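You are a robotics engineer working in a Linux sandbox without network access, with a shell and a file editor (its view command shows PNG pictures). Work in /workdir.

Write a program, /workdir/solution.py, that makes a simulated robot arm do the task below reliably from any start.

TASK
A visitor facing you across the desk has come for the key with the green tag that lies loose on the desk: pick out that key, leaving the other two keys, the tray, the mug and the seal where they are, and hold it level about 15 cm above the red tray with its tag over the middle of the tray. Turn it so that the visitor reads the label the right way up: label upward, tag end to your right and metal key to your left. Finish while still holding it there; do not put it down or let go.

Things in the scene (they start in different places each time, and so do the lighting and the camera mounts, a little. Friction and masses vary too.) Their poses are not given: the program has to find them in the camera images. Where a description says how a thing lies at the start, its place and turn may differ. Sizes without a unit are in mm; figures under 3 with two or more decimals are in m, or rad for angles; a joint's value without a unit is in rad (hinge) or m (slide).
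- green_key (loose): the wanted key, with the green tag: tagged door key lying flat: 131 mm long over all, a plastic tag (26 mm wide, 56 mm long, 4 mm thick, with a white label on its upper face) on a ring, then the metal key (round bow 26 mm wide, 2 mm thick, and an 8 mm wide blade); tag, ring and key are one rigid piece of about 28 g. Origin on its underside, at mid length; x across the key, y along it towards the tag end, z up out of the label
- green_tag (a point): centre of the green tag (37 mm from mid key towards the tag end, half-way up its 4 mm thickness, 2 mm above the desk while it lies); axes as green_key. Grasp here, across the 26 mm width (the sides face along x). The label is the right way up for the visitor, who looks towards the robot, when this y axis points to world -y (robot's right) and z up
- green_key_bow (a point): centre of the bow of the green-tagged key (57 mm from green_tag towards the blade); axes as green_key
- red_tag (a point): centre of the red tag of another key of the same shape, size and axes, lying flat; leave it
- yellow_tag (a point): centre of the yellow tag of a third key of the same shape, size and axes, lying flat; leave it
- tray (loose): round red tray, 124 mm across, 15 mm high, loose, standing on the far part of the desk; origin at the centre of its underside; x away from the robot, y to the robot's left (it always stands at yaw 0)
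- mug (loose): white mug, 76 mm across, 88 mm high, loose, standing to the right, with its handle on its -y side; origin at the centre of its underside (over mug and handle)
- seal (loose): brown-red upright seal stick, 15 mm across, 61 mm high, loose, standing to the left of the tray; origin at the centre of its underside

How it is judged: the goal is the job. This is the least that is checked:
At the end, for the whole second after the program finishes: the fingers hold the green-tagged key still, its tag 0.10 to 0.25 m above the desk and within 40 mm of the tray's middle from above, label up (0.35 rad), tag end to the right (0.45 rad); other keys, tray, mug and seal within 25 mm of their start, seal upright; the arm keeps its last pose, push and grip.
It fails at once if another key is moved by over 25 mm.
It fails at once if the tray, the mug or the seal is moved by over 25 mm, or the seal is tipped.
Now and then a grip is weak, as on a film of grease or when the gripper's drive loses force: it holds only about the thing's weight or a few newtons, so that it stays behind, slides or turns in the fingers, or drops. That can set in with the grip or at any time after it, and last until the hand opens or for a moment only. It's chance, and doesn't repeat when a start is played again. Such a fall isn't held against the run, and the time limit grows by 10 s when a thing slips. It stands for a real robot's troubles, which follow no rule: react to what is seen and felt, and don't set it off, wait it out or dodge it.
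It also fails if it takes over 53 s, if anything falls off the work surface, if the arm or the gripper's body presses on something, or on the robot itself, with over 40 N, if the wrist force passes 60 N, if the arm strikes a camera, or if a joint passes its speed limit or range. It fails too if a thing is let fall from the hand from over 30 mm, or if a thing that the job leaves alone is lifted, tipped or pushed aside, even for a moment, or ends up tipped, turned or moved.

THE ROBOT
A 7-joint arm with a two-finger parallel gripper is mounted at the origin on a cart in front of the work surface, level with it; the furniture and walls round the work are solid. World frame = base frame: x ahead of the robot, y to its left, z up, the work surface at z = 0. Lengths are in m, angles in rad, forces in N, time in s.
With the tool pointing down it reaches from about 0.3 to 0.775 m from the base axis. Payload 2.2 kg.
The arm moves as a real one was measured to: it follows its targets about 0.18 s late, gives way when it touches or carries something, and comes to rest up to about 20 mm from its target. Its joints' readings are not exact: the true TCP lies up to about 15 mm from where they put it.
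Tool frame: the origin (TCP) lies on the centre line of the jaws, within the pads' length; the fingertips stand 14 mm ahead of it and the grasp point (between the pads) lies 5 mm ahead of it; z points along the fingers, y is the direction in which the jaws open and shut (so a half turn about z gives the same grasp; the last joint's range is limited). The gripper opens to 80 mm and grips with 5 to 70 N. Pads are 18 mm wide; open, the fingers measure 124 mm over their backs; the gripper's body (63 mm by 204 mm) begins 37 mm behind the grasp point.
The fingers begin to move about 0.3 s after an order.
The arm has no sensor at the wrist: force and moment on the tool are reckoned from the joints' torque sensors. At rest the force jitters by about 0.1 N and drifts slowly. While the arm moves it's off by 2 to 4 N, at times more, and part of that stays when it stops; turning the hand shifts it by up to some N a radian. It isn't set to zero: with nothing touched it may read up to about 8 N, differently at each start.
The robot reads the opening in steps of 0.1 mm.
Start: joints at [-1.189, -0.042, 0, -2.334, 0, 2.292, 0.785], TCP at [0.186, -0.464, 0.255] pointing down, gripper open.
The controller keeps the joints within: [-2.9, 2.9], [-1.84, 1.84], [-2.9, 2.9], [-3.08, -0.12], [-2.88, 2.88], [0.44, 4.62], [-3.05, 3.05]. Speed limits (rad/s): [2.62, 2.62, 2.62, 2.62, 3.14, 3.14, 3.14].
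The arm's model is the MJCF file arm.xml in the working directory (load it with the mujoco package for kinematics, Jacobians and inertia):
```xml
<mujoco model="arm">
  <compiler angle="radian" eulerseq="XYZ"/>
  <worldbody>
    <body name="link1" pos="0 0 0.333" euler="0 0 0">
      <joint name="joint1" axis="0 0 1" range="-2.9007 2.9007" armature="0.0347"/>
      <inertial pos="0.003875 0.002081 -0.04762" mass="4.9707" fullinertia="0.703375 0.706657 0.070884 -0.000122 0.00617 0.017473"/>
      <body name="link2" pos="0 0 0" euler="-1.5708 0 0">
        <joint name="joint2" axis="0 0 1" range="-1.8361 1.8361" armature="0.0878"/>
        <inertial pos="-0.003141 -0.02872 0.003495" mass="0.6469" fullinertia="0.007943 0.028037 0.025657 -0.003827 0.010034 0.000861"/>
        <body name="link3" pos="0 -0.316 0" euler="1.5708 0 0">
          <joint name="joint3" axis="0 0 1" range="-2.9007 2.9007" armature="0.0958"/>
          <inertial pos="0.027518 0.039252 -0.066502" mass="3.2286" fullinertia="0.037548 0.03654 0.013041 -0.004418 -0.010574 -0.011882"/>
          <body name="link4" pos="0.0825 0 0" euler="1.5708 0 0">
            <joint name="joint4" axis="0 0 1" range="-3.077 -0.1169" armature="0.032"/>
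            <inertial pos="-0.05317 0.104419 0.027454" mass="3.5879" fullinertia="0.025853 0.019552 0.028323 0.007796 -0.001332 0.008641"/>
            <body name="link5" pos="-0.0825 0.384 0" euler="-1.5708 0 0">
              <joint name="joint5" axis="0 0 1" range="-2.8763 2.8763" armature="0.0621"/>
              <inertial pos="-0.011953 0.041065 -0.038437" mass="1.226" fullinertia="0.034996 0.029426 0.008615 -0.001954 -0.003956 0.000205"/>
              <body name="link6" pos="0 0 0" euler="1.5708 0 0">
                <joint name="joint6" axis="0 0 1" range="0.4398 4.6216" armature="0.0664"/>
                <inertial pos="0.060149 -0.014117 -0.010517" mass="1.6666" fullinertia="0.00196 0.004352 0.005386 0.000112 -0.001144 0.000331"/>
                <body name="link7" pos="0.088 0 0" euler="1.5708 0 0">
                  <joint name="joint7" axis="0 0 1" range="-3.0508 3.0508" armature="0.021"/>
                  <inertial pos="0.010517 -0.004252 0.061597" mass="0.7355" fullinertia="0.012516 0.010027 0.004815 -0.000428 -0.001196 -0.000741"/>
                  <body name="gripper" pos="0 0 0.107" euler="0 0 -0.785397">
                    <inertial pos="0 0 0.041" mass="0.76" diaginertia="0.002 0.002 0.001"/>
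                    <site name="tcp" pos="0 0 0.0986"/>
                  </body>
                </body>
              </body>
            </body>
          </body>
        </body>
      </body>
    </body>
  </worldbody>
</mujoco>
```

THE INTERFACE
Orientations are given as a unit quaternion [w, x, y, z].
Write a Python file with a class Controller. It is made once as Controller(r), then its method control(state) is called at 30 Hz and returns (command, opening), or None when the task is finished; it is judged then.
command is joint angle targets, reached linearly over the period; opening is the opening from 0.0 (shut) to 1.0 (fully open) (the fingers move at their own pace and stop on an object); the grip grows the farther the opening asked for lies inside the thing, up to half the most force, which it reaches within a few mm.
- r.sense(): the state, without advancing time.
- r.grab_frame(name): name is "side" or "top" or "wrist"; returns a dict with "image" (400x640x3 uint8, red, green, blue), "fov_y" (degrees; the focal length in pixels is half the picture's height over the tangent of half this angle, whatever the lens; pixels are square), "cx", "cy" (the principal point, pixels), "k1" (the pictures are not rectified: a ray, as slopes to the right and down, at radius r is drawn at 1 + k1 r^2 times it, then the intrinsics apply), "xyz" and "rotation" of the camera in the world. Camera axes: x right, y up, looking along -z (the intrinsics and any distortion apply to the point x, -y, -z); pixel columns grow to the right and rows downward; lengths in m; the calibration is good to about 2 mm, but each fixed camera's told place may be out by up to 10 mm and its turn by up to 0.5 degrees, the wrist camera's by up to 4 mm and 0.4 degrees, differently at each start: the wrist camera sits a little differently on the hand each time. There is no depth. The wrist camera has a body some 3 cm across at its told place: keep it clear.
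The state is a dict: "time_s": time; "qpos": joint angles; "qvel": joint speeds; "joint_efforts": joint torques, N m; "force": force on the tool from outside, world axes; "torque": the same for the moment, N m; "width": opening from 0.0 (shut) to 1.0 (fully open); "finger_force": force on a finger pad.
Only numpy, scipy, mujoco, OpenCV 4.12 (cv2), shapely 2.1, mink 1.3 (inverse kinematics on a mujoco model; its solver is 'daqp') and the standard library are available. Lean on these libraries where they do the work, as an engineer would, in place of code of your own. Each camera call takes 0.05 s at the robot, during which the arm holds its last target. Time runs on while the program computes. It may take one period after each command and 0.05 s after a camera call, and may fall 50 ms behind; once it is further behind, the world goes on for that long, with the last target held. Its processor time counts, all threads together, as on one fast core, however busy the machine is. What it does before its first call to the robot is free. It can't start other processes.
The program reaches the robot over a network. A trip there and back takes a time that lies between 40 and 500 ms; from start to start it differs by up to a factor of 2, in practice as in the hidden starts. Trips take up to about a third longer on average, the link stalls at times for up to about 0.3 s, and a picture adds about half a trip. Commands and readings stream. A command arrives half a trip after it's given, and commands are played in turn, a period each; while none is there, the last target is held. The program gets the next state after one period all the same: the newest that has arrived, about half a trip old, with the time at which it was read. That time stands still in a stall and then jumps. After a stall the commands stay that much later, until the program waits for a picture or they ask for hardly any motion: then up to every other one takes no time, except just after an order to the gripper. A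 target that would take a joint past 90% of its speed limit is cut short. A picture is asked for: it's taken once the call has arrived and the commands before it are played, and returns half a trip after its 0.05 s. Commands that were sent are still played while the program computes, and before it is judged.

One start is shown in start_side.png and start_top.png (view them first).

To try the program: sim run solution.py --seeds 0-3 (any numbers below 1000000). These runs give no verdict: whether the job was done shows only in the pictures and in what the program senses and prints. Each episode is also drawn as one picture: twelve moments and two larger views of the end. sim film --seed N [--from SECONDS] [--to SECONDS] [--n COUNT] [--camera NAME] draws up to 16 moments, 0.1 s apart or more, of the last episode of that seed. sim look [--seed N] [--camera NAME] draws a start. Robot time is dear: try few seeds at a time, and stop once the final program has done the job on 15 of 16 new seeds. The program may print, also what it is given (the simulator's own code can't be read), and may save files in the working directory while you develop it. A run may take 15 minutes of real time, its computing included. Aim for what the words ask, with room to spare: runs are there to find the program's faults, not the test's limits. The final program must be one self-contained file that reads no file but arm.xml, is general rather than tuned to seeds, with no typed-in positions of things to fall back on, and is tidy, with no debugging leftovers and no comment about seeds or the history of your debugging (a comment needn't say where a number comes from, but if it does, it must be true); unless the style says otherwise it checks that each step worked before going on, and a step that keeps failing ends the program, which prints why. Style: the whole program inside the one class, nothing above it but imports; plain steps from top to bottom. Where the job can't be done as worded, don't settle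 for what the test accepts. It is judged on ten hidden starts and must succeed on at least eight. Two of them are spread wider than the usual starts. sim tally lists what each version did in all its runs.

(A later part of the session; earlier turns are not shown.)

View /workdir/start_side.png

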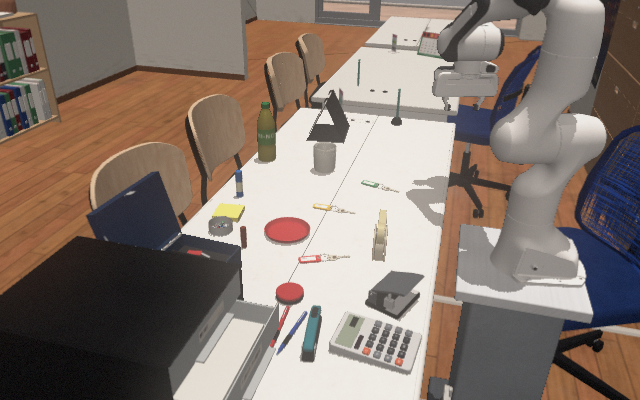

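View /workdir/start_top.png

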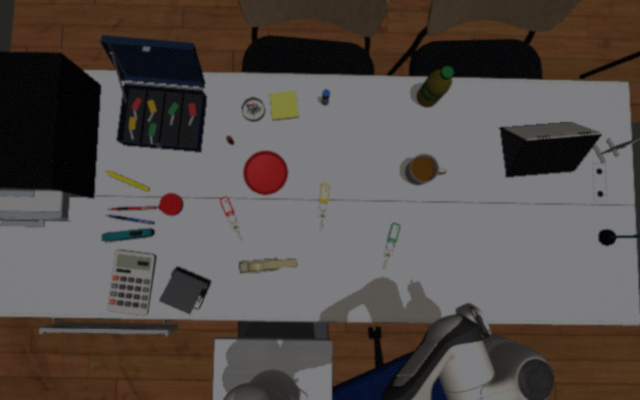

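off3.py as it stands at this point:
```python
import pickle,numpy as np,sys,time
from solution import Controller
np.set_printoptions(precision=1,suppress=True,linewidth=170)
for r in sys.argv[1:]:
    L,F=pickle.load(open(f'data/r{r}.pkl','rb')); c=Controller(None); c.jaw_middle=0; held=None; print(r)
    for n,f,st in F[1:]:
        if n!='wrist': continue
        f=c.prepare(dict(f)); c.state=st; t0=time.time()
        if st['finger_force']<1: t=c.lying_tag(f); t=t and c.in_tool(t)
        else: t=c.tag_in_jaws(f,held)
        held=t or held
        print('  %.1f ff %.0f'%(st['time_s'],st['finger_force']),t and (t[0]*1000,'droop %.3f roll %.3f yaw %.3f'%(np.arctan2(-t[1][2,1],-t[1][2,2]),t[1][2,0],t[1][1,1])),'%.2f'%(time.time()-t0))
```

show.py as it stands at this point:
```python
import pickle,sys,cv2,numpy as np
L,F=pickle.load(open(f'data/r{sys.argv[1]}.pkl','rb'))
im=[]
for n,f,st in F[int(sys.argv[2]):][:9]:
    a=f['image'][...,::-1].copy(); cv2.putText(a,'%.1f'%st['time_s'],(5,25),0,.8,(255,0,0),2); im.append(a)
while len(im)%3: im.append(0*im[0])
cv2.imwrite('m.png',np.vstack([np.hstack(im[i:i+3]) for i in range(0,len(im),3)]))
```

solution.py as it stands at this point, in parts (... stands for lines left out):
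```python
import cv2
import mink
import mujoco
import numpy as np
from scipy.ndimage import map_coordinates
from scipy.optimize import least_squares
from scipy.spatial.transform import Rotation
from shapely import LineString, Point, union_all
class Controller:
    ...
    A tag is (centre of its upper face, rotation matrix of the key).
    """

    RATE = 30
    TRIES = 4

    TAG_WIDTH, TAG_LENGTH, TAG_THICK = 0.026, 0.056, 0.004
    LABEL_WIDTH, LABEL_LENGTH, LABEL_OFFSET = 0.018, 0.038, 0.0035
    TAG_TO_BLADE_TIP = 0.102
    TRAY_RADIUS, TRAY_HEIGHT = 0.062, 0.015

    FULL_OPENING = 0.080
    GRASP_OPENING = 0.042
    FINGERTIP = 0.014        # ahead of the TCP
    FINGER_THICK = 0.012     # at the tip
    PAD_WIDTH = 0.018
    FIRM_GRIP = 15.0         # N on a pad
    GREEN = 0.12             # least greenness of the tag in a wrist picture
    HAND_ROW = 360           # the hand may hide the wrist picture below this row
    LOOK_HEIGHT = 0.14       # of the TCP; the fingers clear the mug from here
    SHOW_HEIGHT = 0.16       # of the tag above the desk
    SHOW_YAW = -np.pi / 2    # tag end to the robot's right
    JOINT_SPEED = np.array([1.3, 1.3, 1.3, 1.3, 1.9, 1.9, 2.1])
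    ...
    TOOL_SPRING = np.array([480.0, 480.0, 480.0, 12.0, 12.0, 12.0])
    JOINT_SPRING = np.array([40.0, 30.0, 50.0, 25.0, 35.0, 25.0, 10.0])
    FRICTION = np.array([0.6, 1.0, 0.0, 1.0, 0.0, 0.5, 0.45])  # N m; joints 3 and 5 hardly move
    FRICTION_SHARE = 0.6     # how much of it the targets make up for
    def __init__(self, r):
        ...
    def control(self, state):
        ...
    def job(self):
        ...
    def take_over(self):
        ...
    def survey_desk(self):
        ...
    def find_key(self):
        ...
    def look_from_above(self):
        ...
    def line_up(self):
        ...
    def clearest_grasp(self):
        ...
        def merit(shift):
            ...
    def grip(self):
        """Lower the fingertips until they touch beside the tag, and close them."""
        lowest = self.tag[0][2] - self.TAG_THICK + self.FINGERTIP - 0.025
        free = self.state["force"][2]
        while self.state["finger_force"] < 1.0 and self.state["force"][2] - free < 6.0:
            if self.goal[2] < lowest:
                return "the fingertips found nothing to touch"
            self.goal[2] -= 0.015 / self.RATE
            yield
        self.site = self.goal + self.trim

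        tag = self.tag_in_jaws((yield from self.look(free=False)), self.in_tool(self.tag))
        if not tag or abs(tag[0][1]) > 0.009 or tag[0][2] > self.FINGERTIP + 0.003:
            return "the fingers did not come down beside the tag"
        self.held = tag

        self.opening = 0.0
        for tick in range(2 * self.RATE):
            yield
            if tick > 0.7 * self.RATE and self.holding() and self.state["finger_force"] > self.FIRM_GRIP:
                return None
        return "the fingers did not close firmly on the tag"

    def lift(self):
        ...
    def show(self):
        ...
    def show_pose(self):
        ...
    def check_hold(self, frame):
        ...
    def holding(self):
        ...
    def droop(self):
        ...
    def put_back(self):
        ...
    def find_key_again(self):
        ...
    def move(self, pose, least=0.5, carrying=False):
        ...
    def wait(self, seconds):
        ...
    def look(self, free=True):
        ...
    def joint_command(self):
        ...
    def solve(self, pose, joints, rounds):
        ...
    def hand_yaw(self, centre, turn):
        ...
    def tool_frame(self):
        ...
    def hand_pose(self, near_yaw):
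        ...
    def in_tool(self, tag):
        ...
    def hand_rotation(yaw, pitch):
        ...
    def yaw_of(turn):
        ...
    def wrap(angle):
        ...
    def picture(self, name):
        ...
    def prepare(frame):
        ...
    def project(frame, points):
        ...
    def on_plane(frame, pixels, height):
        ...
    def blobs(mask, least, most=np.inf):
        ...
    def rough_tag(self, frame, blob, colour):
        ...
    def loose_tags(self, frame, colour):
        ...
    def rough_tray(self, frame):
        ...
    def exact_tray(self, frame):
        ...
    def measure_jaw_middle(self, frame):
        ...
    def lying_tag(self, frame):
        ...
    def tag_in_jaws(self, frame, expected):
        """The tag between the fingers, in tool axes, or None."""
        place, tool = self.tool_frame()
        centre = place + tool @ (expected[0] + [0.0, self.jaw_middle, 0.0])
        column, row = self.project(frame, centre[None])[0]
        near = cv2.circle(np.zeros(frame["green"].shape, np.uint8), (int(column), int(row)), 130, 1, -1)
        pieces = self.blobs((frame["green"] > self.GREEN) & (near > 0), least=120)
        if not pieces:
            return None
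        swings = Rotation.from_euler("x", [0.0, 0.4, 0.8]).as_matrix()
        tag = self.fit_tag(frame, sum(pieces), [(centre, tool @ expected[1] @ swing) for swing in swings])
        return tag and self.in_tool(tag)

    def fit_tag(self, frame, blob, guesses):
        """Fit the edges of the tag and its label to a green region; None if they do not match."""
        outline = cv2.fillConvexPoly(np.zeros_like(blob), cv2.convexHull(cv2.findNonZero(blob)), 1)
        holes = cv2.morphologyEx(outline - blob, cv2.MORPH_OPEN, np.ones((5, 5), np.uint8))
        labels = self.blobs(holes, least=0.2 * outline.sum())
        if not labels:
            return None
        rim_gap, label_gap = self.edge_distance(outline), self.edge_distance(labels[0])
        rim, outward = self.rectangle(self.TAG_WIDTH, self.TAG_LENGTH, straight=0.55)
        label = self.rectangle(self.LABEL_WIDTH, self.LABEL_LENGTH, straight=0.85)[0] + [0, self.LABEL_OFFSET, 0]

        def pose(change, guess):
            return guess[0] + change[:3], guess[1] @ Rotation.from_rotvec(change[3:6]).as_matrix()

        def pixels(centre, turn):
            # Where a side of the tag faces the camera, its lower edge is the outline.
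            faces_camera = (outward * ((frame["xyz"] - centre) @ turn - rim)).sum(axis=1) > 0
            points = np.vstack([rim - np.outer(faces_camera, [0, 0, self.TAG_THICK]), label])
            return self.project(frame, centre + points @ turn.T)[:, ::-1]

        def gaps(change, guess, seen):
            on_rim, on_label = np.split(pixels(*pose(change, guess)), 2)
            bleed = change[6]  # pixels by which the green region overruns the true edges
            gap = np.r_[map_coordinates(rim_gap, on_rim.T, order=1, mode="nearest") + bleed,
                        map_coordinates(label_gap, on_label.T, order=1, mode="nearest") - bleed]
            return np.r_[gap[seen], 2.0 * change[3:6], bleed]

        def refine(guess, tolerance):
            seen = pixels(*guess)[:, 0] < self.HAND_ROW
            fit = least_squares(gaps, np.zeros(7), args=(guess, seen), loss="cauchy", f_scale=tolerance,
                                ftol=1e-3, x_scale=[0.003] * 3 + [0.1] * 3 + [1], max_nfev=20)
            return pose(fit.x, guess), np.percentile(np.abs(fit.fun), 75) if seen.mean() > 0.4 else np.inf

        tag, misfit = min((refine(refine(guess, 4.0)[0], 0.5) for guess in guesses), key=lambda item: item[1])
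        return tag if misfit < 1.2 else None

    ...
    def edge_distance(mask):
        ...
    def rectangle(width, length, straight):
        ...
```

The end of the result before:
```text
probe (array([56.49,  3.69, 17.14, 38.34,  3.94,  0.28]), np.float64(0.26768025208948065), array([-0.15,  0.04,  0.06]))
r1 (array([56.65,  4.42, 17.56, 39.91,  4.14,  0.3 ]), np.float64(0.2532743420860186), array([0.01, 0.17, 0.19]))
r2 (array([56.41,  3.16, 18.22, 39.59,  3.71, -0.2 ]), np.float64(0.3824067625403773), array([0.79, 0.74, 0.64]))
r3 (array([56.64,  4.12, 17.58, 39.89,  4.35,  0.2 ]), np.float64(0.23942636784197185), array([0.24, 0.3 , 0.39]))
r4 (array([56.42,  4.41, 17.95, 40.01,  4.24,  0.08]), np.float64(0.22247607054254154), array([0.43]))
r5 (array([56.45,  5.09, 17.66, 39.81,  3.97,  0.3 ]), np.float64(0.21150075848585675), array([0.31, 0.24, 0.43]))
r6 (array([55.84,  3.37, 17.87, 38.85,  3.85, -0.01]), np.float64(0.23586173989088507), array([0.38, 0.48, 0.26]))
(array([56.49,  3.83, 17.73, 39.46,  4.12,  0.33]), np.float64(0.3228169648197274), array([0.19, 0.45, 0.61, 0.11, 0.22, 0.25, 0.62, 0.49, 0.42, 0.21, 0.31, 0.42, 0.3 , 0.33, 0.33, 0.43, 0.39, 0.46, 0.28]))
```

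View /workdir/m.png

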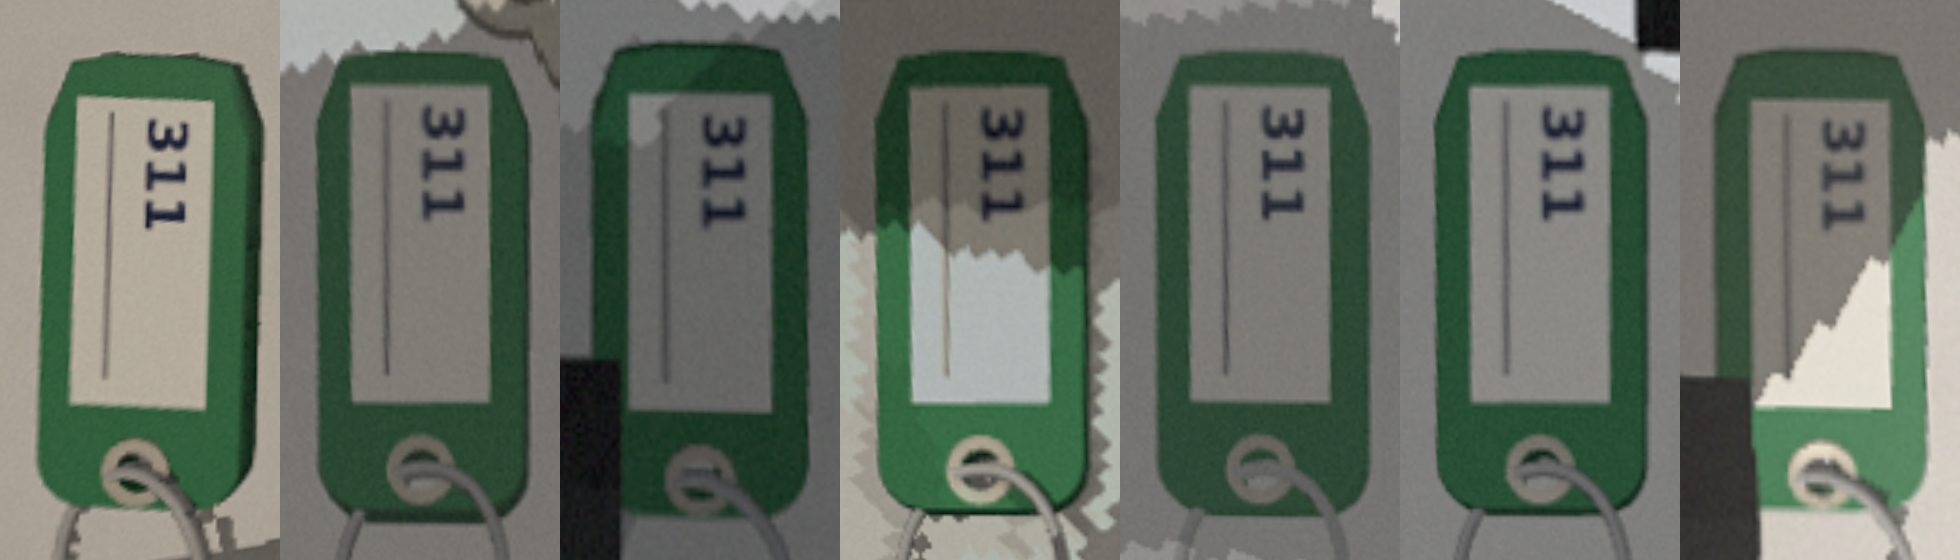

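```bash
cd /workdir; python - <<'E'
s=open('solution.py').read()
s=s.replace("LABEL_WIDTH, LABEL_LENGTH, LABEL_OFFSET = 0.018, 0.038, 0.0035","LABEL_WIDTH, LABEL_LENGTH = 0.0177, 0.0395\n    LABEL_CENTRE = (0.0, 0.0041, 0.0003)")
s=s.replace("+ [0, self.LABEL_OFFSET, 0]","+ self.LABEL_CENTRE")
open('solution.py','w').write(s)
import pickle,numpy as np
L,F=pickle.load(open('data/r6.pkl','rb'))
for l in L[::2]:
    if 28<l['time_s']<31: print('%.2f'%l['time_s'],'%.1f %.1f'%(l['width']*80,l['finger_force']),np.round(l['force'],1),l['op'],'%.1f'%(l['goal'][2]*1000),np.round(l['qpos'][1],4))
E
python off3.py 1 3 4 6 | grep -v "ff 0"; sim film --seed 14 --from 28.8 --to 31 --n 12 --camera wrist
```

```text
28.02 42.0 0.0 [ 1.4  0.8 -0.4] 0.525 13.0 0.7824
28.07 42.0 0.0 [ 1.6  0.6 -0.4] 0.525 12.0 0.7843
28.15 42.0 0.7 [-0.4  1.3  1.5] 0.525 11.0 0.7858
28.19 42.0 2.1 [-0.6  1.4  3.4] 0.525 11.0 0.7861
28.28 42.0 1.8 [-0.3  1.6  3.1] 0.525 11.0 0.7861
28.35 42.0 1.8 [-0.5  1.4  3.3] 0.525 11.0 0.7861
28.93 42.0 2.5 [-0.7  1.5  4.4] 0.0 11.0 0.7862
29.00 42.0 2.5 [-0.7  1.6  4.5] 0.0 11.0 0.7862
29.07 42.0 2.5 [-0.6  1.4  4.7] 0.0 11.0 0.7862
29.14 42.0 2.5 [-0.7  1.5  4.8] 0.0 11.0 0.7862
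29.20 42.0 2.5 [-0.7  1.5  4.6] 0.0 11.0 0.7862
29.23 42.0 2.5 [-0.7  1.4  4.6] 0.0 11.0 0.7862
29.33 42.0 2.5 [-0.7  1.6  4.6] 0.0 11.0 0.7862
29.41 42.0 2.5 [-0.6  1.5  4.4] 0.0 11.0 0.7862
29.48 41.6 1.5 [ 0.9 -0.9  2.7] 0.0 11.0 0.7863
29.54 37.3 1.4 [ 2.  -1.3  2.8] 0.0 11.0 0.7879
29.60 32.1 1.6 [ 2.8 -1.5  3.3] 0.0 11.0 0.7902
29.68 25.2 36.2 [2.2 0.1 5.3] 0.0 11.4 0.7929
29.73 25.1 37.0 [0.1 1.9 5.1] 0.0 14.3 0.7931
29.80 25.1 37.1 [-0.1  1.3  5.3] 0.0 19.4 0.7932
29.86 25.1 37.1 [-0.   1.6  5.3] 0.0 26.1 0.7932
29.94 25.1 37.1 [0.1 1.5 5.3] 0.0 33.5 0.7932
30.01 25.1 37.1 [-0.   1.5  5.3] 0.0 40.8 0.7932
30.07 25.1 37.1 [-0.2  1.6  5.3] 0.0 47.5 0.7932
30.13 25.1 37.0 [0.6 1.3 4.9] 0.0 52.6 0.7931
30.20 25.1 35.0 [ 2.2  1.2 -0.3] 0.0 55.6 0.7928
30.27 25.1 35.0 [ 1.7  1.3 -1.4] 0.0 56.0 0.7916
30.32 25.1 35.0 [ 1.7  1.6 -1.4] 0.0 56.0 0.7885
30.41 25.1 35.0 [ 1.2  1.3 -1.5] 0.0 56.0 0.7791
30.44 25.1 35.0 [ 1.3  1.2 -1.4] 0.0 56.0 0.7737
30.54 25.1 35.0 [ 2.4  1.1 -0.8] 0.0 56.0 0.7546
30.61 25.1 35.0 [2.3 1.  0.3] 0.0 56.0 0.7418
30.68 25.1 35.0 [3.  1.1 0. ] 0.0 56.0 0.7309
30.74 25.1 35.0 [3.4 1.5 0.1] 0.0 56.0 0.7233
1
  9.8 ff 2 (array([-13.7,   0.7,  13.5]), 'droop 0.039 roll -0.005 yaw -0.002') 0.08
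  12.0 ff 35 (array([-12.3,  -0.1,  14.6]), 'droop 0.081 roll -0.014 yaw -0.001') 0.06
  15.4 ff 35 (array([-12.6,  -0.3,  15.4]), 'droop 0.093 roll 0.011 yaw -0.000') 0.06
  16.7 ff 35 (array([-12.4,  -0.2,  15.7]), 'droop 0.058 roll 0.018 yaw 0.006') 0.06
3
  18.3 ff 2 (array([-1.6,  5.8, 10.9]), 'droop 0.032 roll -0.037 yaw -0.002') 0.06
  20.7 ff 34 (array([-0.2,  2.1, 10.5]), 'droop 0.009 roll -0.020 yaw -0.067') 0.07
  24.3 ff 34 (array([-0.5,  2.1, 11.4]), 'droop 0.022 roll -0.009 yaw -0.070') 0.07
  25.8 ff 34 (array([-0.5,  2.1, 11.5]), 'droop 0.023 roll -0.003 yaw -0.069') 0.06
4
  8.5 ff 3 (array([5.4, 5.3, 8.2]), 'droop 0.016 roll -0.006 yaw 0.015') 0.06
  10.8 ff 35 (array([6.7, 1.7, 8. ]), 'droop 0.004 roll -0.001 yaw 0.015') 0.06
  13.8 ff 35 (array([6.7, 1.3, 8.8]), 'droop 0.004 roll 0.001 yaw 0.013') 0.06
  15.3 ff 35 (array([6.8, 1.4, 8.3]), 'droop 0.006 roll -0.010 yaw 0.013') 0.05
6
  9.6 ff 3 (array([-121.2,   47.4,  214.7]), 'droop 0.558 roll 0.990 yaw 0.017') 0.08
  18.4 ff 1 (array([ 8.3,  8.1, 10.3]), 'droop 0.042 roll -0.044 yaw -0.026') 0.03
  21.4 ff 2 (array([-137.8,   55.3,  244.6]), 'droop -0.519 roll 0.978 yaw 0.075') 0.08
  28.8 ff 2 (array([ 4.1,  3.1, 10. ]), 'droop 0.012 roll 0.000 yaw -0.014') 0.05
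  41.2 ff 2 (array([-1.8,  0.8, 10. ]), 'droop 0.016 roll -0.010 yaw -0.005') 0.06
  43.6 ff 35 (array([-3. ,  1.1, 10.1]), 'droop 0.008 roll -0.028 yaw 0.030') 0.08
  47.2 ff 35 (array([-3.2,  1. , 10.4]), 'droop 0.011 roll -0.030 yaw 0.025') 0.06
picture: /workdir/pics/part_0_14.png
```

```bash
cd /workdir; sim film --seed 14 --from 30.2 --to 31.3 --n 12 --camera wrist; python - <<'E'
import pickle,numpy as np
L,F=pickle.load(open('data/r6.pkl','rb'))
for l in L:
    if 30.6<l['time_s']<31.5: print('%.2f'%l['time_s'],'%.1f %.1f'%(l['width']*80,l['finger_force']))
E
```

View /workdir/pics/part_0_14.png

```text
picture: /workdir/pics/part_1_14.png
30.61 25.1 35.0
30.64 25.1 35.0
30.68 25.1 35.0
30.71 25.1 35.0
30.74 25.1 35.0
30.77 25.1 35.0
31.27 0.4 0.0
31.31 0.4 0.0
31.34 0.4 0.0
31.38 0.4 0.0
31.41 0.4 0.0
31.43 0.4 0.0
31.47 0.4 0.0
```

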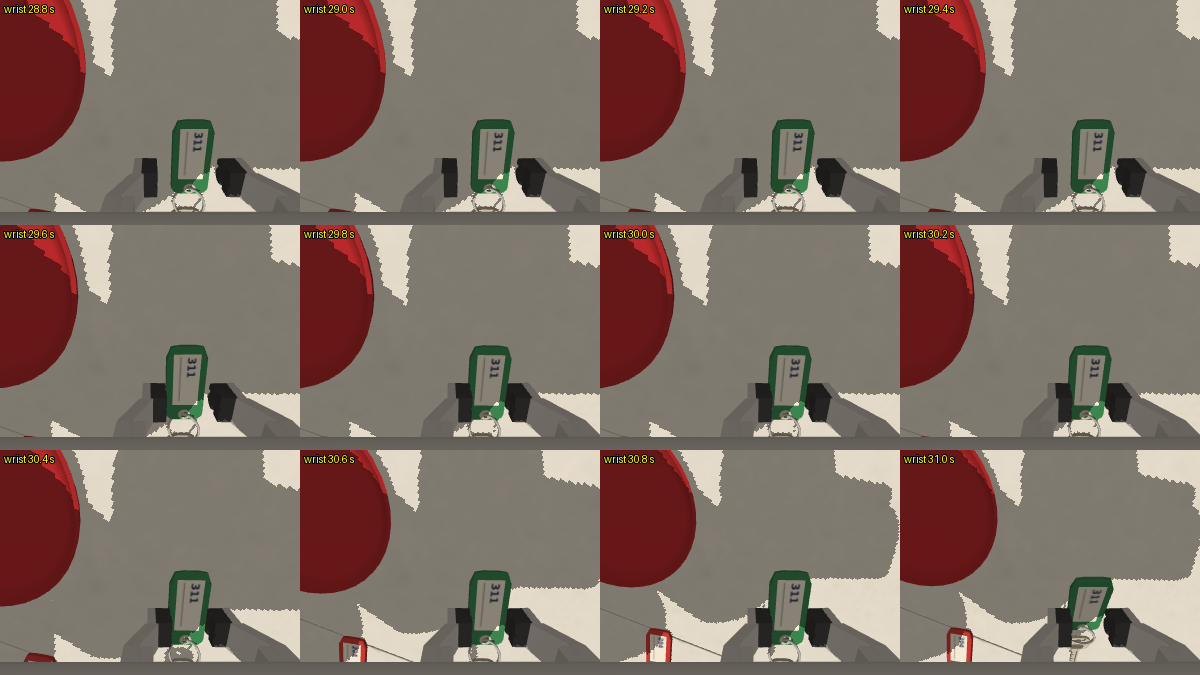

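```bash
cd /workdir; python - <<'E'
s=open('solution.py').read()
s=s.replace('''        return tag and self.in_tool(tag)
''','''        return self.in_tool(tag) if tag and np.linalg.norm(tag[0] - centre) < 0.05 else None
''')
open('solution.py','w').write(s)
E
cat solution.py devtail.py > dev.py; sim run dev.py --seeds 56-61
```

```text
seed 56: ran (17.97 s, 0.38 s of it while the program computed)
  peaks (forces smoothed over 0.04 s; joint_speed as a share of its limit): {'wrist_N': 14.86, 'joint_speed': 0.65}
  printed:
    3.5 look err [ -4.3   4.9  -5.1  -6.6 -12.8] w 42.0 ff 0.0
       lying (array([ 472.6, -184.9,    5.9]), array([ 13.2,  -0.9, 129.2]), -0.46)
       shift 0.0 jaw 2.5 desk 1.9 q7 -2.24
    5.4 look err [ 1.   0.7 -2.2 -0.1  1.4] w 42.0 ff 0.0
       lying (array([ 472.5, -182.6,    6.7]), array([ 1.7,  0.9, 39.1]), -0.46)
    9.0 look err [-1.3  0.5 15.8 -0.  -1.7] w 42.0 ff 4.8
       jaws (array([ 0.9,  1.4, 11.8]), 'droop 0.016 roll -0.014 yaw 0.001')
    11.5 look err [ 2.8 -5.8  1.2 -3.1  9.7] w 25.4 ff 34.3
       jaws (array([ 1.2, -1.3, 11.9]), 'droop 0.021 roll 0.008 yaw -0.061')
    14.9 look err [-2.1  3.8 -0.6 19.7  1.1] w 25.4 ff 34.3
       jaws (array([ 1.3, -1.5, 13.1]), 'droop 0.027 roll 0.017 yaw -0.060')
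       tray [650.7 -82.9] [654.5 -85.6]
    16.4 look err [-0.6 -1.2  0.5 -0.6  1.2] w 25.4 ff 34.3
       jaws (array([ 1.4, -1.3, 12.6]), 'droop 0.022 roll 0.012 yaw -0.058')
       tray [654.5 -85.6] [655.1 -85.5]
    Done: holding the green-tagged key over the tray.
    saved 10
seed 57: ran (17.12 s, 0.38 s of it while the program computed)
  peaks (forces smoothed over 0.04 s; joint_speed as a share of its limit): {'wrist_N': 5.54, 'joint_speed': 0.65}
  printed:
    3.6 look err [-2.6  4.5 -6.1 -6.6 -3.1] w 42.0 ff 0.0
       lying (array([ 604.1, -214.9,   13. ]), array([ 13.3, -15.3, 120.9]), -0.21)
       shift 0.0 jaw 2.2 desk 9.0 q7 -2.47
    5.5 look err [-0.2 -0.8 -2.1 -0.1 -7.5] w 42.0 ff 0.0
       lying (array([ 603.7, -212.3,   12.8]), array([ 0.7,  3.2, 40.2]), -0.21)
    7.0 look err [ 0.7 -1.7  3.9  2.2  0.1] w 42.0 ff 0.0
       lying (array([ 603.6, -212.2,   12.7]), array([ 1.1,  1.6, 38. ]), -0.21)
    10.1 look err [-3.9  1.4  7.2  0.  -4.1] w 42.0 ff 2.4
       jaws (array([-2.2,  1.4,  6.2]), 'droop 0.058 roll -0.085 yaw -0.017')
    12.4 look err [ 2.  -1.5 -2.4  0.8  8.6] w 25.1 ff 34.7
       jaws (array([-2.5, -2.5,  7.8]), 'droop 0.029 roll -0.012 yaw -0.041')
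    15.6 look err [ 1.6  3.5 -0.8 14.1  1.2] w 25.1 ff 34.7
       jaws (array([-2.2, -2.4,  8.7]), 'droop -0.030 roll 0.018 yaw -0.012')
       tray [620.4 -53.9] [624.2 -49.7]
    Done: holding the green-tagged key over the tray.
    saved 8
seed 58: ran (16.33 s, 0.17 s of it while the program computed)
  peaks (forces smoothed over 0.04 s; joint_speed as a share of its limit): {'wrist_N': 7.61, 'joint_speed': 0.59}
  printed:
    3.1 look err [-2.7  5.  -5.5 -5.9 -5.9] w 42.0 ff 0.0
       lying (array([ 508.4, -167. ,    9.7]), array([ 11.6,  -1.4, 124.9]), -1.06)
       shift -14.0 jaw -0.4 desk 5.7 q7 -1.64
    5.0 look err [-0.3 -2.6 -1.3 11.3 -4.1] w 42.0 ff 0.0
       lying (array([ 508.4, -165. ,    8.8]), array([-10.3,   2.5,  41.8]), -1.06)
    6.4 look err [ 0.9 -0.2  3.3 -3.  -1.2] w 42.0 ff 0.0
       lying (array([ 508.2, -164.6,    9.3]), array([-13. ,  -0.6,  36.6]), -1.06)
    9.4 look err [-3.5  1.1  8.  -1.  -2.2] w 42.0 ff 3.0
       jaws (array([-15.2,   1.9,   9.3]), 'droop 0.073 roll -0.004 yaw -0.014')
    11.8 look err [ 3.3  1.9 -2.3  1.   6.1] w 25.1 ff 35.0
       jaws (array([-14.6,  -1.3,   9. ]), 'droop 0.080 roll -0.012 yaw -0.012')
    14.8 look err [-3.7 -0.2 -0.7  5.   0.1] w 25.1 ff 35.0
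       jaws (array([-14.5,  -1.5,   9.6]), 'droop 0.056 roll -0.033 yaw -0.003')
       tray [ 619.2 -100.8] [ 622.7 -102.7]
    Done: holding the green-tagged key over the tray.
    saved 9
seed 59: ran (15.72 s, 0.25 s of it while the program computed)
  peaks (forces smoothed over 0.04 s; joint_speed as a share of its limit): {'wrist_N': 4.98, 'joint_speed': 0.62}
  printed:
    3.4 look err [-3.3  4.  -6.3 -6.4 -2.6] w 42.0 ff 0.0
       lying (array([656.6, -26.2,   8.4]), array([  3.4,  -2.5, 125.3]), -0.15)
       shift 0.0 jaw 0.2 desk 4.4 q7 -2.24
    5.0 look err [-1.  -0.4 -0.5 -0.3 -7.8] w 42.0 ff 0.0
       lying (array([655.4, -23.6,   8.9]), array([ 0.3,  2.9, 41. ]), -0.13)
    6.3 look err [ 1.1 -1.9  2.  -1.5  0.4] w 42.0 ff 0.0
       lying (array([655.2, -23.4,   9.2]), array([ 1.6,  1.9, 35.8]), -0.13)
    8.9 look err [-3.2  0.1  6.9  0.1 -4.1] w 42.0 ff 2.2
       jaws (array([-1.1,  2.7, 11. ]), 'droop 0.042 roll -0.041 yaw -0.007')
    11.1 look err [ 3.3 -1.1 -2.1  1.3  9.8] w 25.5 ff 18.3
       jaws (array([-0.4, -1.3, 10.7]), 'droop 0.018 roll -0.014 yaw 0.004')
    14.3 look err [-3.7 -0.5  0.5 14.7  1.9] w 25.5 ff 18.3
       jaws (array([-0.7, -1.4, 11.6]), 'droop 0.033 roll -0.006 yaw 0.000')
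       tray [ 617.6 -226.7] [ 613.5 -228.3]
    Done: holding the green-tagged key over the tray.
    saved 7
seed 60: ran (17.98 s, 0.41 s of it while the program computed)
  peaks (forces smoothed over 0.04 s; joint_speed as a share of its limit): {'wrist_N': 17.73, 'joint_speed': 0.57}
  printed:
    3.7 look err [-3.8  3.  -6.3 -6.1 -3.2] w 42.0 ff 0.0
       lying (array([516.7,  86.3,   6.6]), array([ 17. ,  -1. , 127.1]), -0.02)
       shift 0.0 jaw 3.7 desk 2.6 q7 -2.20
    5.6 look err [-0.7 -0.6 -1.2  9.5 -7.7] w 42.0 ff 0.0
       lying (array([515.2,  87.9,   7.8]), array([ 0.5,  2.3, 39.7]), -0.02)
    9.0 look err [-2.1 -0.3 12.2  0.  -2.1] w 42.0 ff 3.5
       jaws (array([-0.6,  2.9, 10.6]), 'droop 0.011 roll -0.013 yaw -0.009')
    11.5 look err [ 4.9 -3.4  1.3 -7.3  9.9] w 25.2 ff 34.5
       jaws (array([-1.9, -1.6,  9.1]), 'droop 0.026 roll -0.008 yaw -0.047')
    14.9 look err [-3.9  1.2 -0.3 11.6  1. ] w 25.2 ff 34.5
       jaws (array([-0.1, -2.1, 10.6]), 'droop 0.020 roll -0.012 yaw -0.045')
       tray [ 588.3 -145.4] [ 589.2 -151.9]
    16.5 look err [0.3 2.4 0.4 3.9 1. ] w 25.2 ff 34.5
       jaws (array([-0.2, -2. , 10.6]), 'droop 0.024 roll -0.002 yaw -0.044')
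       tray [ 589.2 -151.9] [ 589.3 -152. ]
    Done: holding the green-tagged key over the tray.
    saved 12
seed 61: ran (16.24 s, 0.29 s of it while the program computed)
  peaks (forces smoothed over 0.04 s; joint_speed as a share of its limit): {'wrist_N': 5.08, 'joint_speed': 0.58}
  printed:
    3.5 look err [-3.5  3.7 -6.4 -6.5 -2.4] w 42.0 ff 0.0
       lying (array([637.4,  24. ,   8.1]), array([  5.6,  -6.7, 125.5]), -0.16)
       shift 0.0 jaw -1.0 desk 4.1 q7 -2.12
    5.2 look err [-1.4 -0.5 -1.4 -0.4 -9.2] w 42.0 ff 0.0
       lying (array([635.9,  26.2,   9.1]), array([ 0.2,  2.7, 39.6]), -0.16)
    6.6 look err [ 2.  -1.9  3.4 -0.   1.6] w 42.0 ff 0.0
       lying (array([636. ,  26.3,   9.2]), array([ 2.2,  1.7, 37.3]), -0.16)
    9.4 look err [-3.6 -0.1  6.6  0.1 -3.9] w 42.0 ff 2.2
       jaws (array([-0.9,  2.7, 10.6]), 'droop 0.058 roll -0.046 yaw -0.011')
    11.7 look err [ 2.9 -0.3 -2.3  1.1 10. ] w 25.4 ff 34.2
       jaws (array([ 0.3, -1.1, 10.5]), 'droop 0.013 roll -0.015 yaw -0.058')
    14.7 look err [-3.7 -1.4  0.3 13.9  2.2] w 25.4 ff 34.2
       jaws (array([-0.1, -1.1, 11.8]), 'droop 0.034 roll 0.005 yaw -0.062')
       tray [ 636.6 -136.7] [ 631.9 -140.7]
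    Done: holding the green-tagged key over the tray.
    saved 11
seed 56 drawn, picture: /workdir/pics/film_13_56.png
seed 57 drawn, picture: /workdir/pics/film_13_57.png
seed 58 drawn, picture: /workdir/pics/film_13_58.png
seed 59 drawn, picture: /workdir/pics/film_13_59.png
seed 60 drawn, picture: /workdir/pics/film_13_60.png
seed 61 drawn, picture: /workdir/pics/film_13_61.png
6 run
```

```bash
cd /workdir; sed -i 's/+ self.FINGERTIP - 0.025/+ self.FINGERTIP - 0.032/' solution.py
cat > inject.py <<'E'

Dev = Controller
class Controller(Dev):
    n=None
    def show(s):
        if s.n is None: s.n=0
        return (yield from super().show())
    def control(s,st):
        out=super().control(st)
        if out is not None and s.n is not None:
            s.n+=1
            if AT<=s.n<AT+LEN:
                if s.n==AT: s.w=st['width']; print('INJECT',st['time_s'])
                out=(out[0],s.w+DW/80)
        return out
E
mk(){ (cat solution.py devtail.py; echo "AT,LEN,DW=$1,$2,$3"; cat inject.py) > inj.py; }
mk 70 6 3; sim run inj.py --seeds 20; mk 35 15 -0.03; sim run inj.py --seeds 21;
```

```text
seed 20: ran (30.44 s, 0.55 s of it while the program computed)
  peaks (forces smoothed over 0.04 s; joint_speed as a share of its limit): {'wrist_N': 6.75, 'joint_speed': 0.65}
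  printed:
    2.8 look err [-1.5  5.6 -5.3 -6.   4.1] w 42.0 ff 0.0
       lying (array([ 511.5, -310.9,   11. ]), array([ 25. ,   7.8, 123.7]), 0.25)
       shift 0.0 jaw 2.0 desk 7.0 q7 -0.07
    4.5 look err [-1.6 -2.9 -0.7 16.6  2.3] w 42.0 ff 0.0
       lying (array([ 511.2, -308.9,   10.7]), array([ 2.6, -4.3, 41.6]), 0.26)
    5.8 look err [ 0.7 -0.8  2.1  1.   1. ] w 42.0 ff 0.0
       lying (array([ 511.1, -308.7,   10.7]), array([-0.5, -1.1, 36.2]), 0.25)
    8.4 look err [-2.4  1.5  6.4  0.   2.5] w 42.0 ff 2.1
       jaws (array([1.8, 0.4, 9.5]), 'droop 0.011 roll -0.005 yaw 0.004')
    10.7 look err [ 2.6 -2.7 -2.1 -0.9 -5.2] w 25.1 ff 35.0
       jaws (array([ 0.5, -1.8,  9.7]), 'droop 0.001 roll -0.036 yaw 0.004')
    INJECT 13.075
    14.2 look err [-3.2  4.9  0.2 -1.3 -1. ] w 0.4 ff 0.0
    At 14.2 s: the key is not in the fingers.
    16.2 look err [ 0.   0.   0.  -0.1 -0.9] w 42.0 ff 0.0
       lying (array([ 586.9, -123. ,   19.9]), array([ -0.9,  -0.3, 157. ]), -1.86)
       shift 0.0 jaw 2.0 desk 7.0 q7 -0.70
    19.9 look err [ -0.2  -0.9  -0.7 -16.5   2.8] w 42.0 ff 0.0
       lying (array([ 584.7, -122.2,   21.3]), array([ 1.1, -2.1, 39.8]), -1.87)
    22.9 look err [-1.8  0.3  8.4  0.3  0.5] w 42.0 ff 1.7
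       jaws (array([ 1.7, -0.6,  9.2]), 'droop -0.062 roll -0.015 yaw 0.008')
    25.2 look err [ 4.4 -0.9  0.4  0.3 -1. ] w 25.8 ff 33.4
       jaws (array([ 3.4, -0.8,  8.6]), 'droop -0.046 roll -0.032 yaw -0.100')
    27.6 look err [-3.4 -0.4  0.3  0.3  0.9] w 25.8 ff 33.4
       jaws (array([ 3.5, -1.5,  8.6]), 'droop -0.051 roll -0.035 yaw -0.099')
       tray [ 591.8 -129.1] [ 603.2 -134.5]
    29.0 look err [-0.5  1.6 -0.5  1.9  0.9] w 25.8 ff 33.4
       jaws (array([ 3.5, -1.5,  8.7]), 'droop -0.050 roll -0.030 yaw -0.098')
       tray [ 603.2 -134.5] [ 603.5 -134.3]
    Done: holding the green-tagged key over the tray.
    saved 13
seed 20 drawn, picture: /workdir/pics/film_14_20.png
1 run
seed 21: ran (15.57 s, 0.25 s of it while the program computed)
  peaks (forces smoothed over 0.04 s; joint_speed as a share of its limit): {'wrist_N': 6.62, 'joint_speed': 0.52}
  printed:
    3.5 look err [-3.4  3.6 -6.2 -6.1 -1.9] w 42.0 ff 0.0
       lying (array([555.7,  22.9,   7.5]), array([  8.2, -15.9, 126.4]), -0.48)
       shift 0.0 jaw 1.6 desk 3.5 q7 -1.83
    5.3 look err [-0.5 -0.3 -1.5 -1.  -7.2] w 42.0 ff 0.0
       lying (array([554. ,  24.6,  10.4]), array([ 1.7,  1.4, 37.6]), -0.47)
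    8.6 look err [-2.3 -0.1 12.1  0.1 -2.2] w 42.0 ff 2.9
       jaws (array([0.7, 2.5, 8.6]), 'droop 0.032 roll -0.023 yaw 0.008')
    10.9 look err [4.1 0.7 1.6 0.9 8.1] w 25.1 ff 35.0
       jaws (array([ 1.8, -1.9,  8.7]), 'droop 0.022 roll 0.002 yaw -0.011')
    INJECT 12.1
    14.1 look err [-2.9 -3.3 -0.4 14.4  1.2] w 25.1 ff 35.0
       jaws (array([ 1.6, -2.1,  9.9]), 'droop 0.028 roll 0.016 yaw -0.008')
       tray [ 696.9 -110.4] [ 695.1 -115.9]
    Done: holding the green-tagged key over the tray.
    saved 14
seed 21 drawn, picture: /workdir/pics/film_15_21.png
1 run
```

View /workdir/pics/film_14_20.png

```bash
cd /workdir; python - <<'E'
import pickle,numpy as np
L,F=pickle.load(open('data/r14.pkl','rb'))
for l in L[::2]:
    if 12<l['time_s']<13.4: print('%.2f'%l['time_s'],'%.1f %.1f'%(l['width']*80,l['finger_force']))
E
python show.py 13 5
```

View /workdir/m.png

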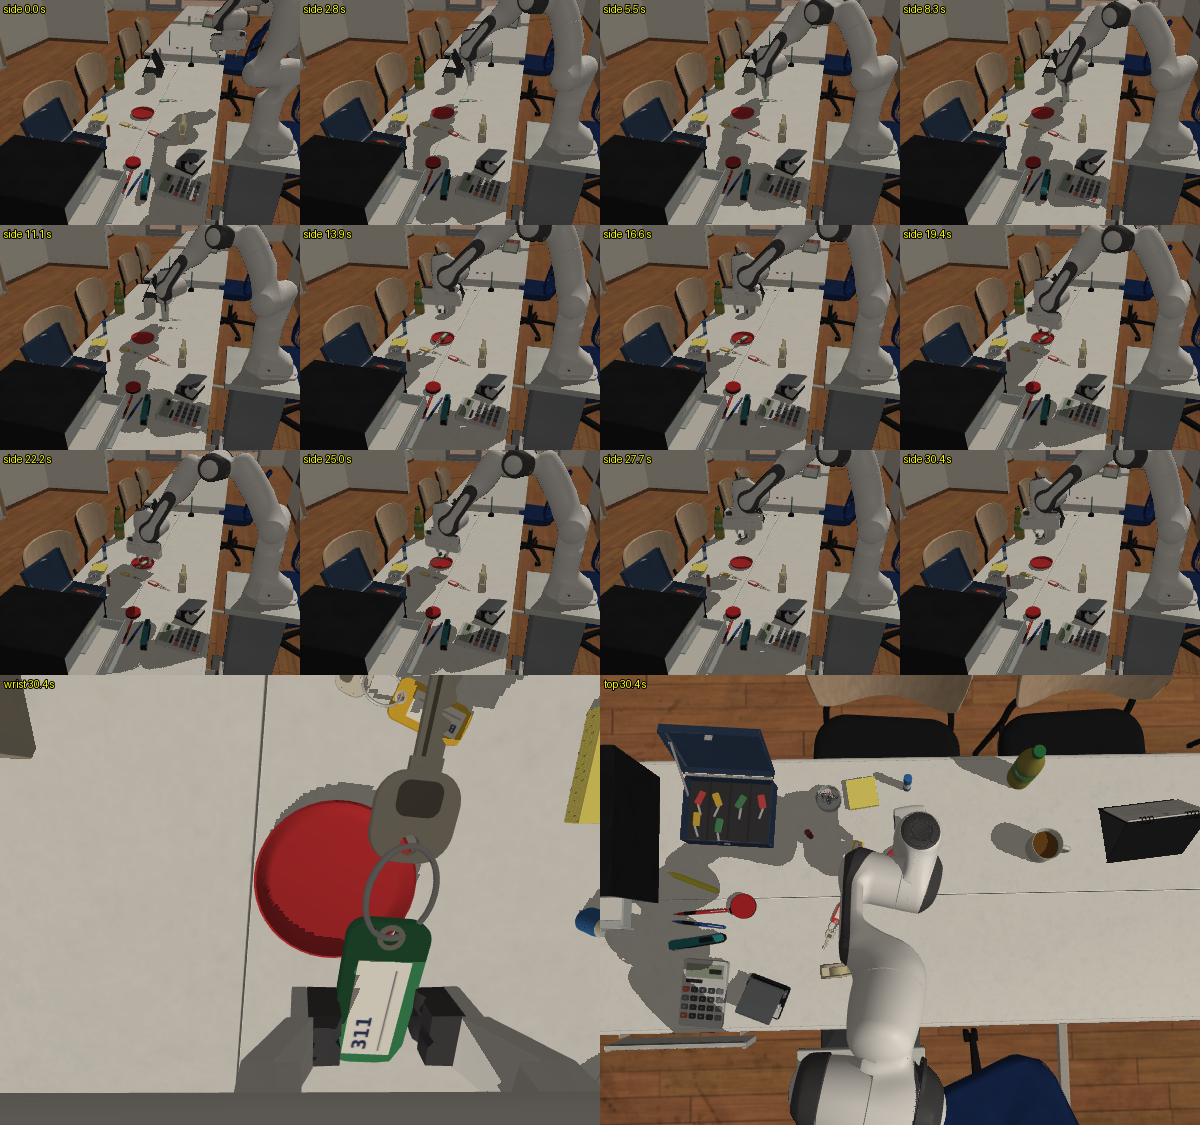

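```text
12.03 25.1 35.0
12.10 25.1 35.0
12.16 25.1 35.0
12.22 25.1 35.0
12.29 25.1 35.0
12.36 25.1 35.0
12.43 25.1 35.0
12.50 25.1 35.0
12.55 25.1 35.0
12.63 25.1 35.0
12.67 25.1 35.0
12.73 25.1 35.0
12.82 25.1 35.0
12.91 25.1 35.0
12.97 25.4 19.7
13.01 25.5 18.3
13.10 25.5 17.9
13.17 25.5 17.9
13.22 25.1 35.0
13.28 25.1 35.0
13.38 25.1 35.0
```

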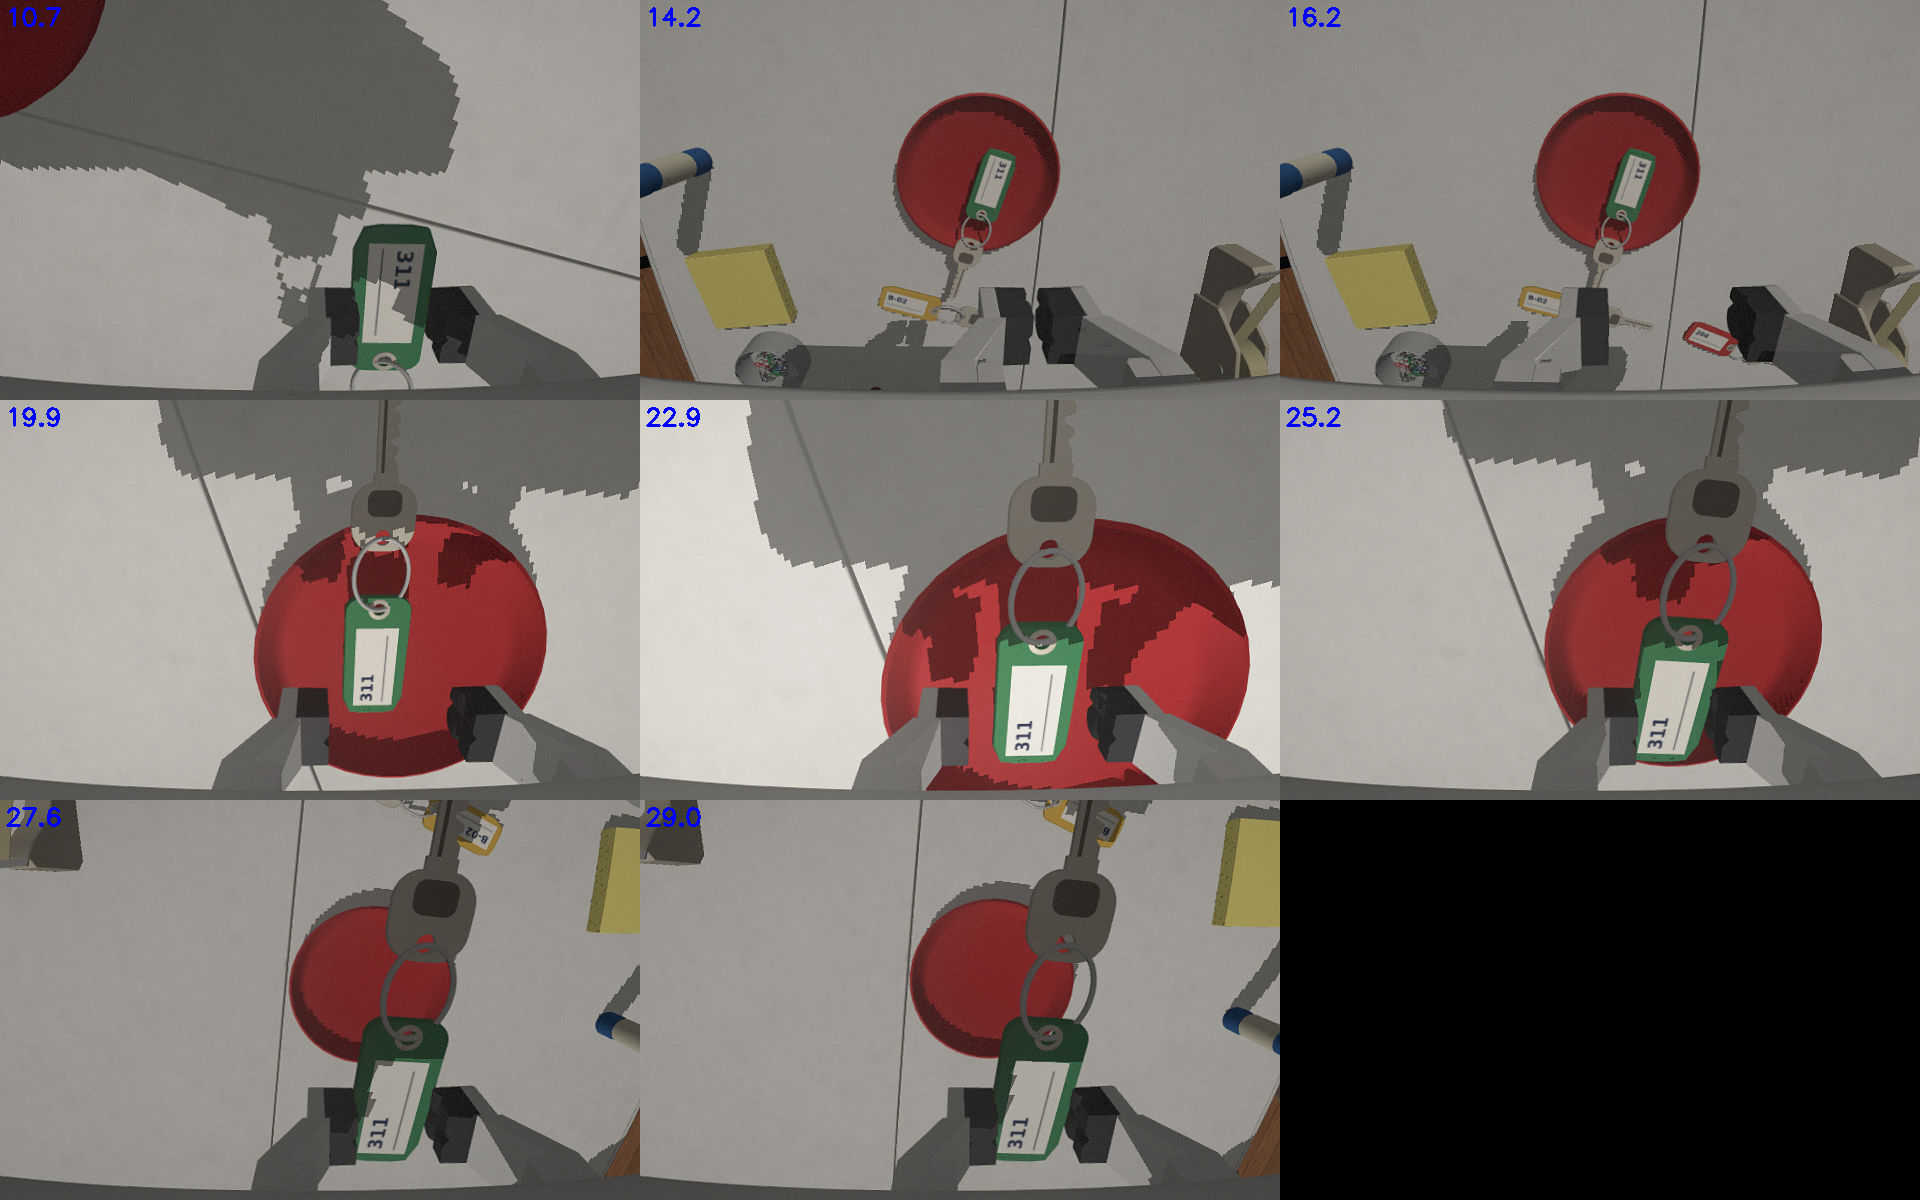

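```bash
cd /workdir; python - <<'E'
import pickle,numpy as np
from solution import Controller
L,F=pickle.load(open('data/r13.pkl','rb')); c=Controller(None); c.desk=.007; c.tray=np.array([.595,-.13])
for n,f,st in F[6:]: print(st['time_s'],c.exact_tray(c.prepare(dict(f))))
E
mk(){ (cat solution.py devtail.py; echo "AT,LEN,DW=$1,$2,$3"; cat inject.py) > inj.py; }
mk 25 14 0.8; sim run inj.py --seeds 22; python - <<'E'
import pickle,numpy as np
L,F=pickle.load(open('data/r15.pkl','rb'))
print([(round(l['time_s'],2),round(l['width']*80,1),round(l['finger_force'],1)) for l in L[::2] if 11<l['time_s']<16])
E
```

```text
14.1667 [ 0.59702986 -0.1308029 ]
16.175 [ 0.59702868 -0.13080077]
19.8667 [ 0.59471459 -0.1286674 ]
22.95 [ 0.60285384 -0.13769341]
25.2083 [ 0.60312689 -0.13090508]
27.55 [ 0.60317017 -0.13445544]
28.9583 [ 0.60347875 -0.13432038]
seed 22: ran (16.62 s, 0.22 s of it while the program computed)
  peaks (forces smoothed over 0.04 s; joint_speed as a share of its limit): {'wrist_N': 6.23, 'joint_speed': 0.6}
  printed:
    3.5 look err [-3.9  3.  -6.4 -6.4 -3. ] w 42.0 ff 0.0
       lying (array([601.5,  94.6,  11.3]), array([  5. ,  -9.4, 122.3]), 0.18)
       shift 0.0 jaw 1.4 desk 7.3 q7 -2.39
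    5.3 look err [-0.8 -0.6 -0.7  0.1 -7.9] w 42.0 ff 0.0
       lying (array([600.7,  96.7,   8.6]), array([-0.8,  2.7, 44.1]), 0.18)
    6.6 look err [-0.5 -2.2  1.9  3.4 -3.6] w 42.0 ff 0.0
       lying (array([600.8,  97. ,   8.4]), array([-1.1,  2.4, 36. ]), 0.19)
    9.4 look err [-1.4 -0.2  8.9  0.1  0.4] w 42.0 ff 2.7
       jaws (array([-2.2,  2.7, 11.4]), 'droop 0.039 roll -0.030 yaw -0.007')
    11.6 look err [ 5.2  0.2 -1.4  1.3 13.3] w 25.4 ff 34.2
       jaws (array([-0.9, -1.3, 10.7]), 'droop 0.006 roll -0.013 yaw -0.047')
    INJECT 12.4583
    15.2 look err [-3.4 -0.1 -0.   9.6  3. ] w 25.4 ff 34.2
       jaws (array([-0.8, -1.3, 11.3]), 'droop 0.011 roll -0.028 yaw -0.051')
       tray [ 661.4 -247.4] [ 657.2 -254.4]
    Done: holding the green-tagged key over the tray.
    saved 15
seed 22 drawn, picture: /workdir/pics/film_16_22.png
1 run
[(11.04, 25.4, 34.2), (11.11, 25.4, 34.2), (11.18, 25.4, 34.2), (11.24, 25.4, 34.2), (11.74, 25.4, 34.2), (11.8, 25.4, 34.2), (11.86, 25.4, 34.2), (11.93, 25.4, 34.2), (12.0, 25.4, 34.2), (12.05, 25.4, 34.2), (12.13, 25.4, 34.2), (12.2, 25.4, 34.2), (12.28, 25.4, 34.2), (12.32, 25.4, 34.2), (12.38, 25.4, 34.2), (12.46, 25.4, 34.2), (12.53, 25.4, 34.2), (12.6, 25.4, 34.2), (12.67, 25.4, 34.2), (12.74, 25.4, 34.2), (12.8, 25.4, 34.2), (12.87, 25.4, 34.2), (12.93, 25.4, 34.2), (12.99, 25.9, 11.1), (13.06, 26.2, 6.2), (13.13, 26.3, 5.4), (13.2, 26.3, 5.3), (13.26, 26.3, 5.3), (13.33, 26.3, 5.3), (13.4, 26.3, 5.3), (13.47, 25.4, 34.3), (13.53, 25.4, 34.2), (13.59, 25.4, 34.2), (13.66, 25.4, 34.2), (13.73, 25.4, 34.2), (13.79, 25.4, 34.2), (13.84, 25.4, 34.2), (13.93, 25.4, 34.2), (13.99, 25.4, 34.2), (14.05, 25.4, 34.2), (14.13, 25.4, 34.2), (14.2, 25.4, 34.2), (14.27, 25.4, 34.2), (14.33, 25.4, 34.2), (14.39, 25.4, 34.2), (14.47, 25.4, 34.2), (14.53, 25.4, 34.2), (14.6, 25.4, 34.2), (14.67, 25.4, 34.2), (14.73, 25.4, 34.2), (14.8, 25.4, 34.2)]
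```

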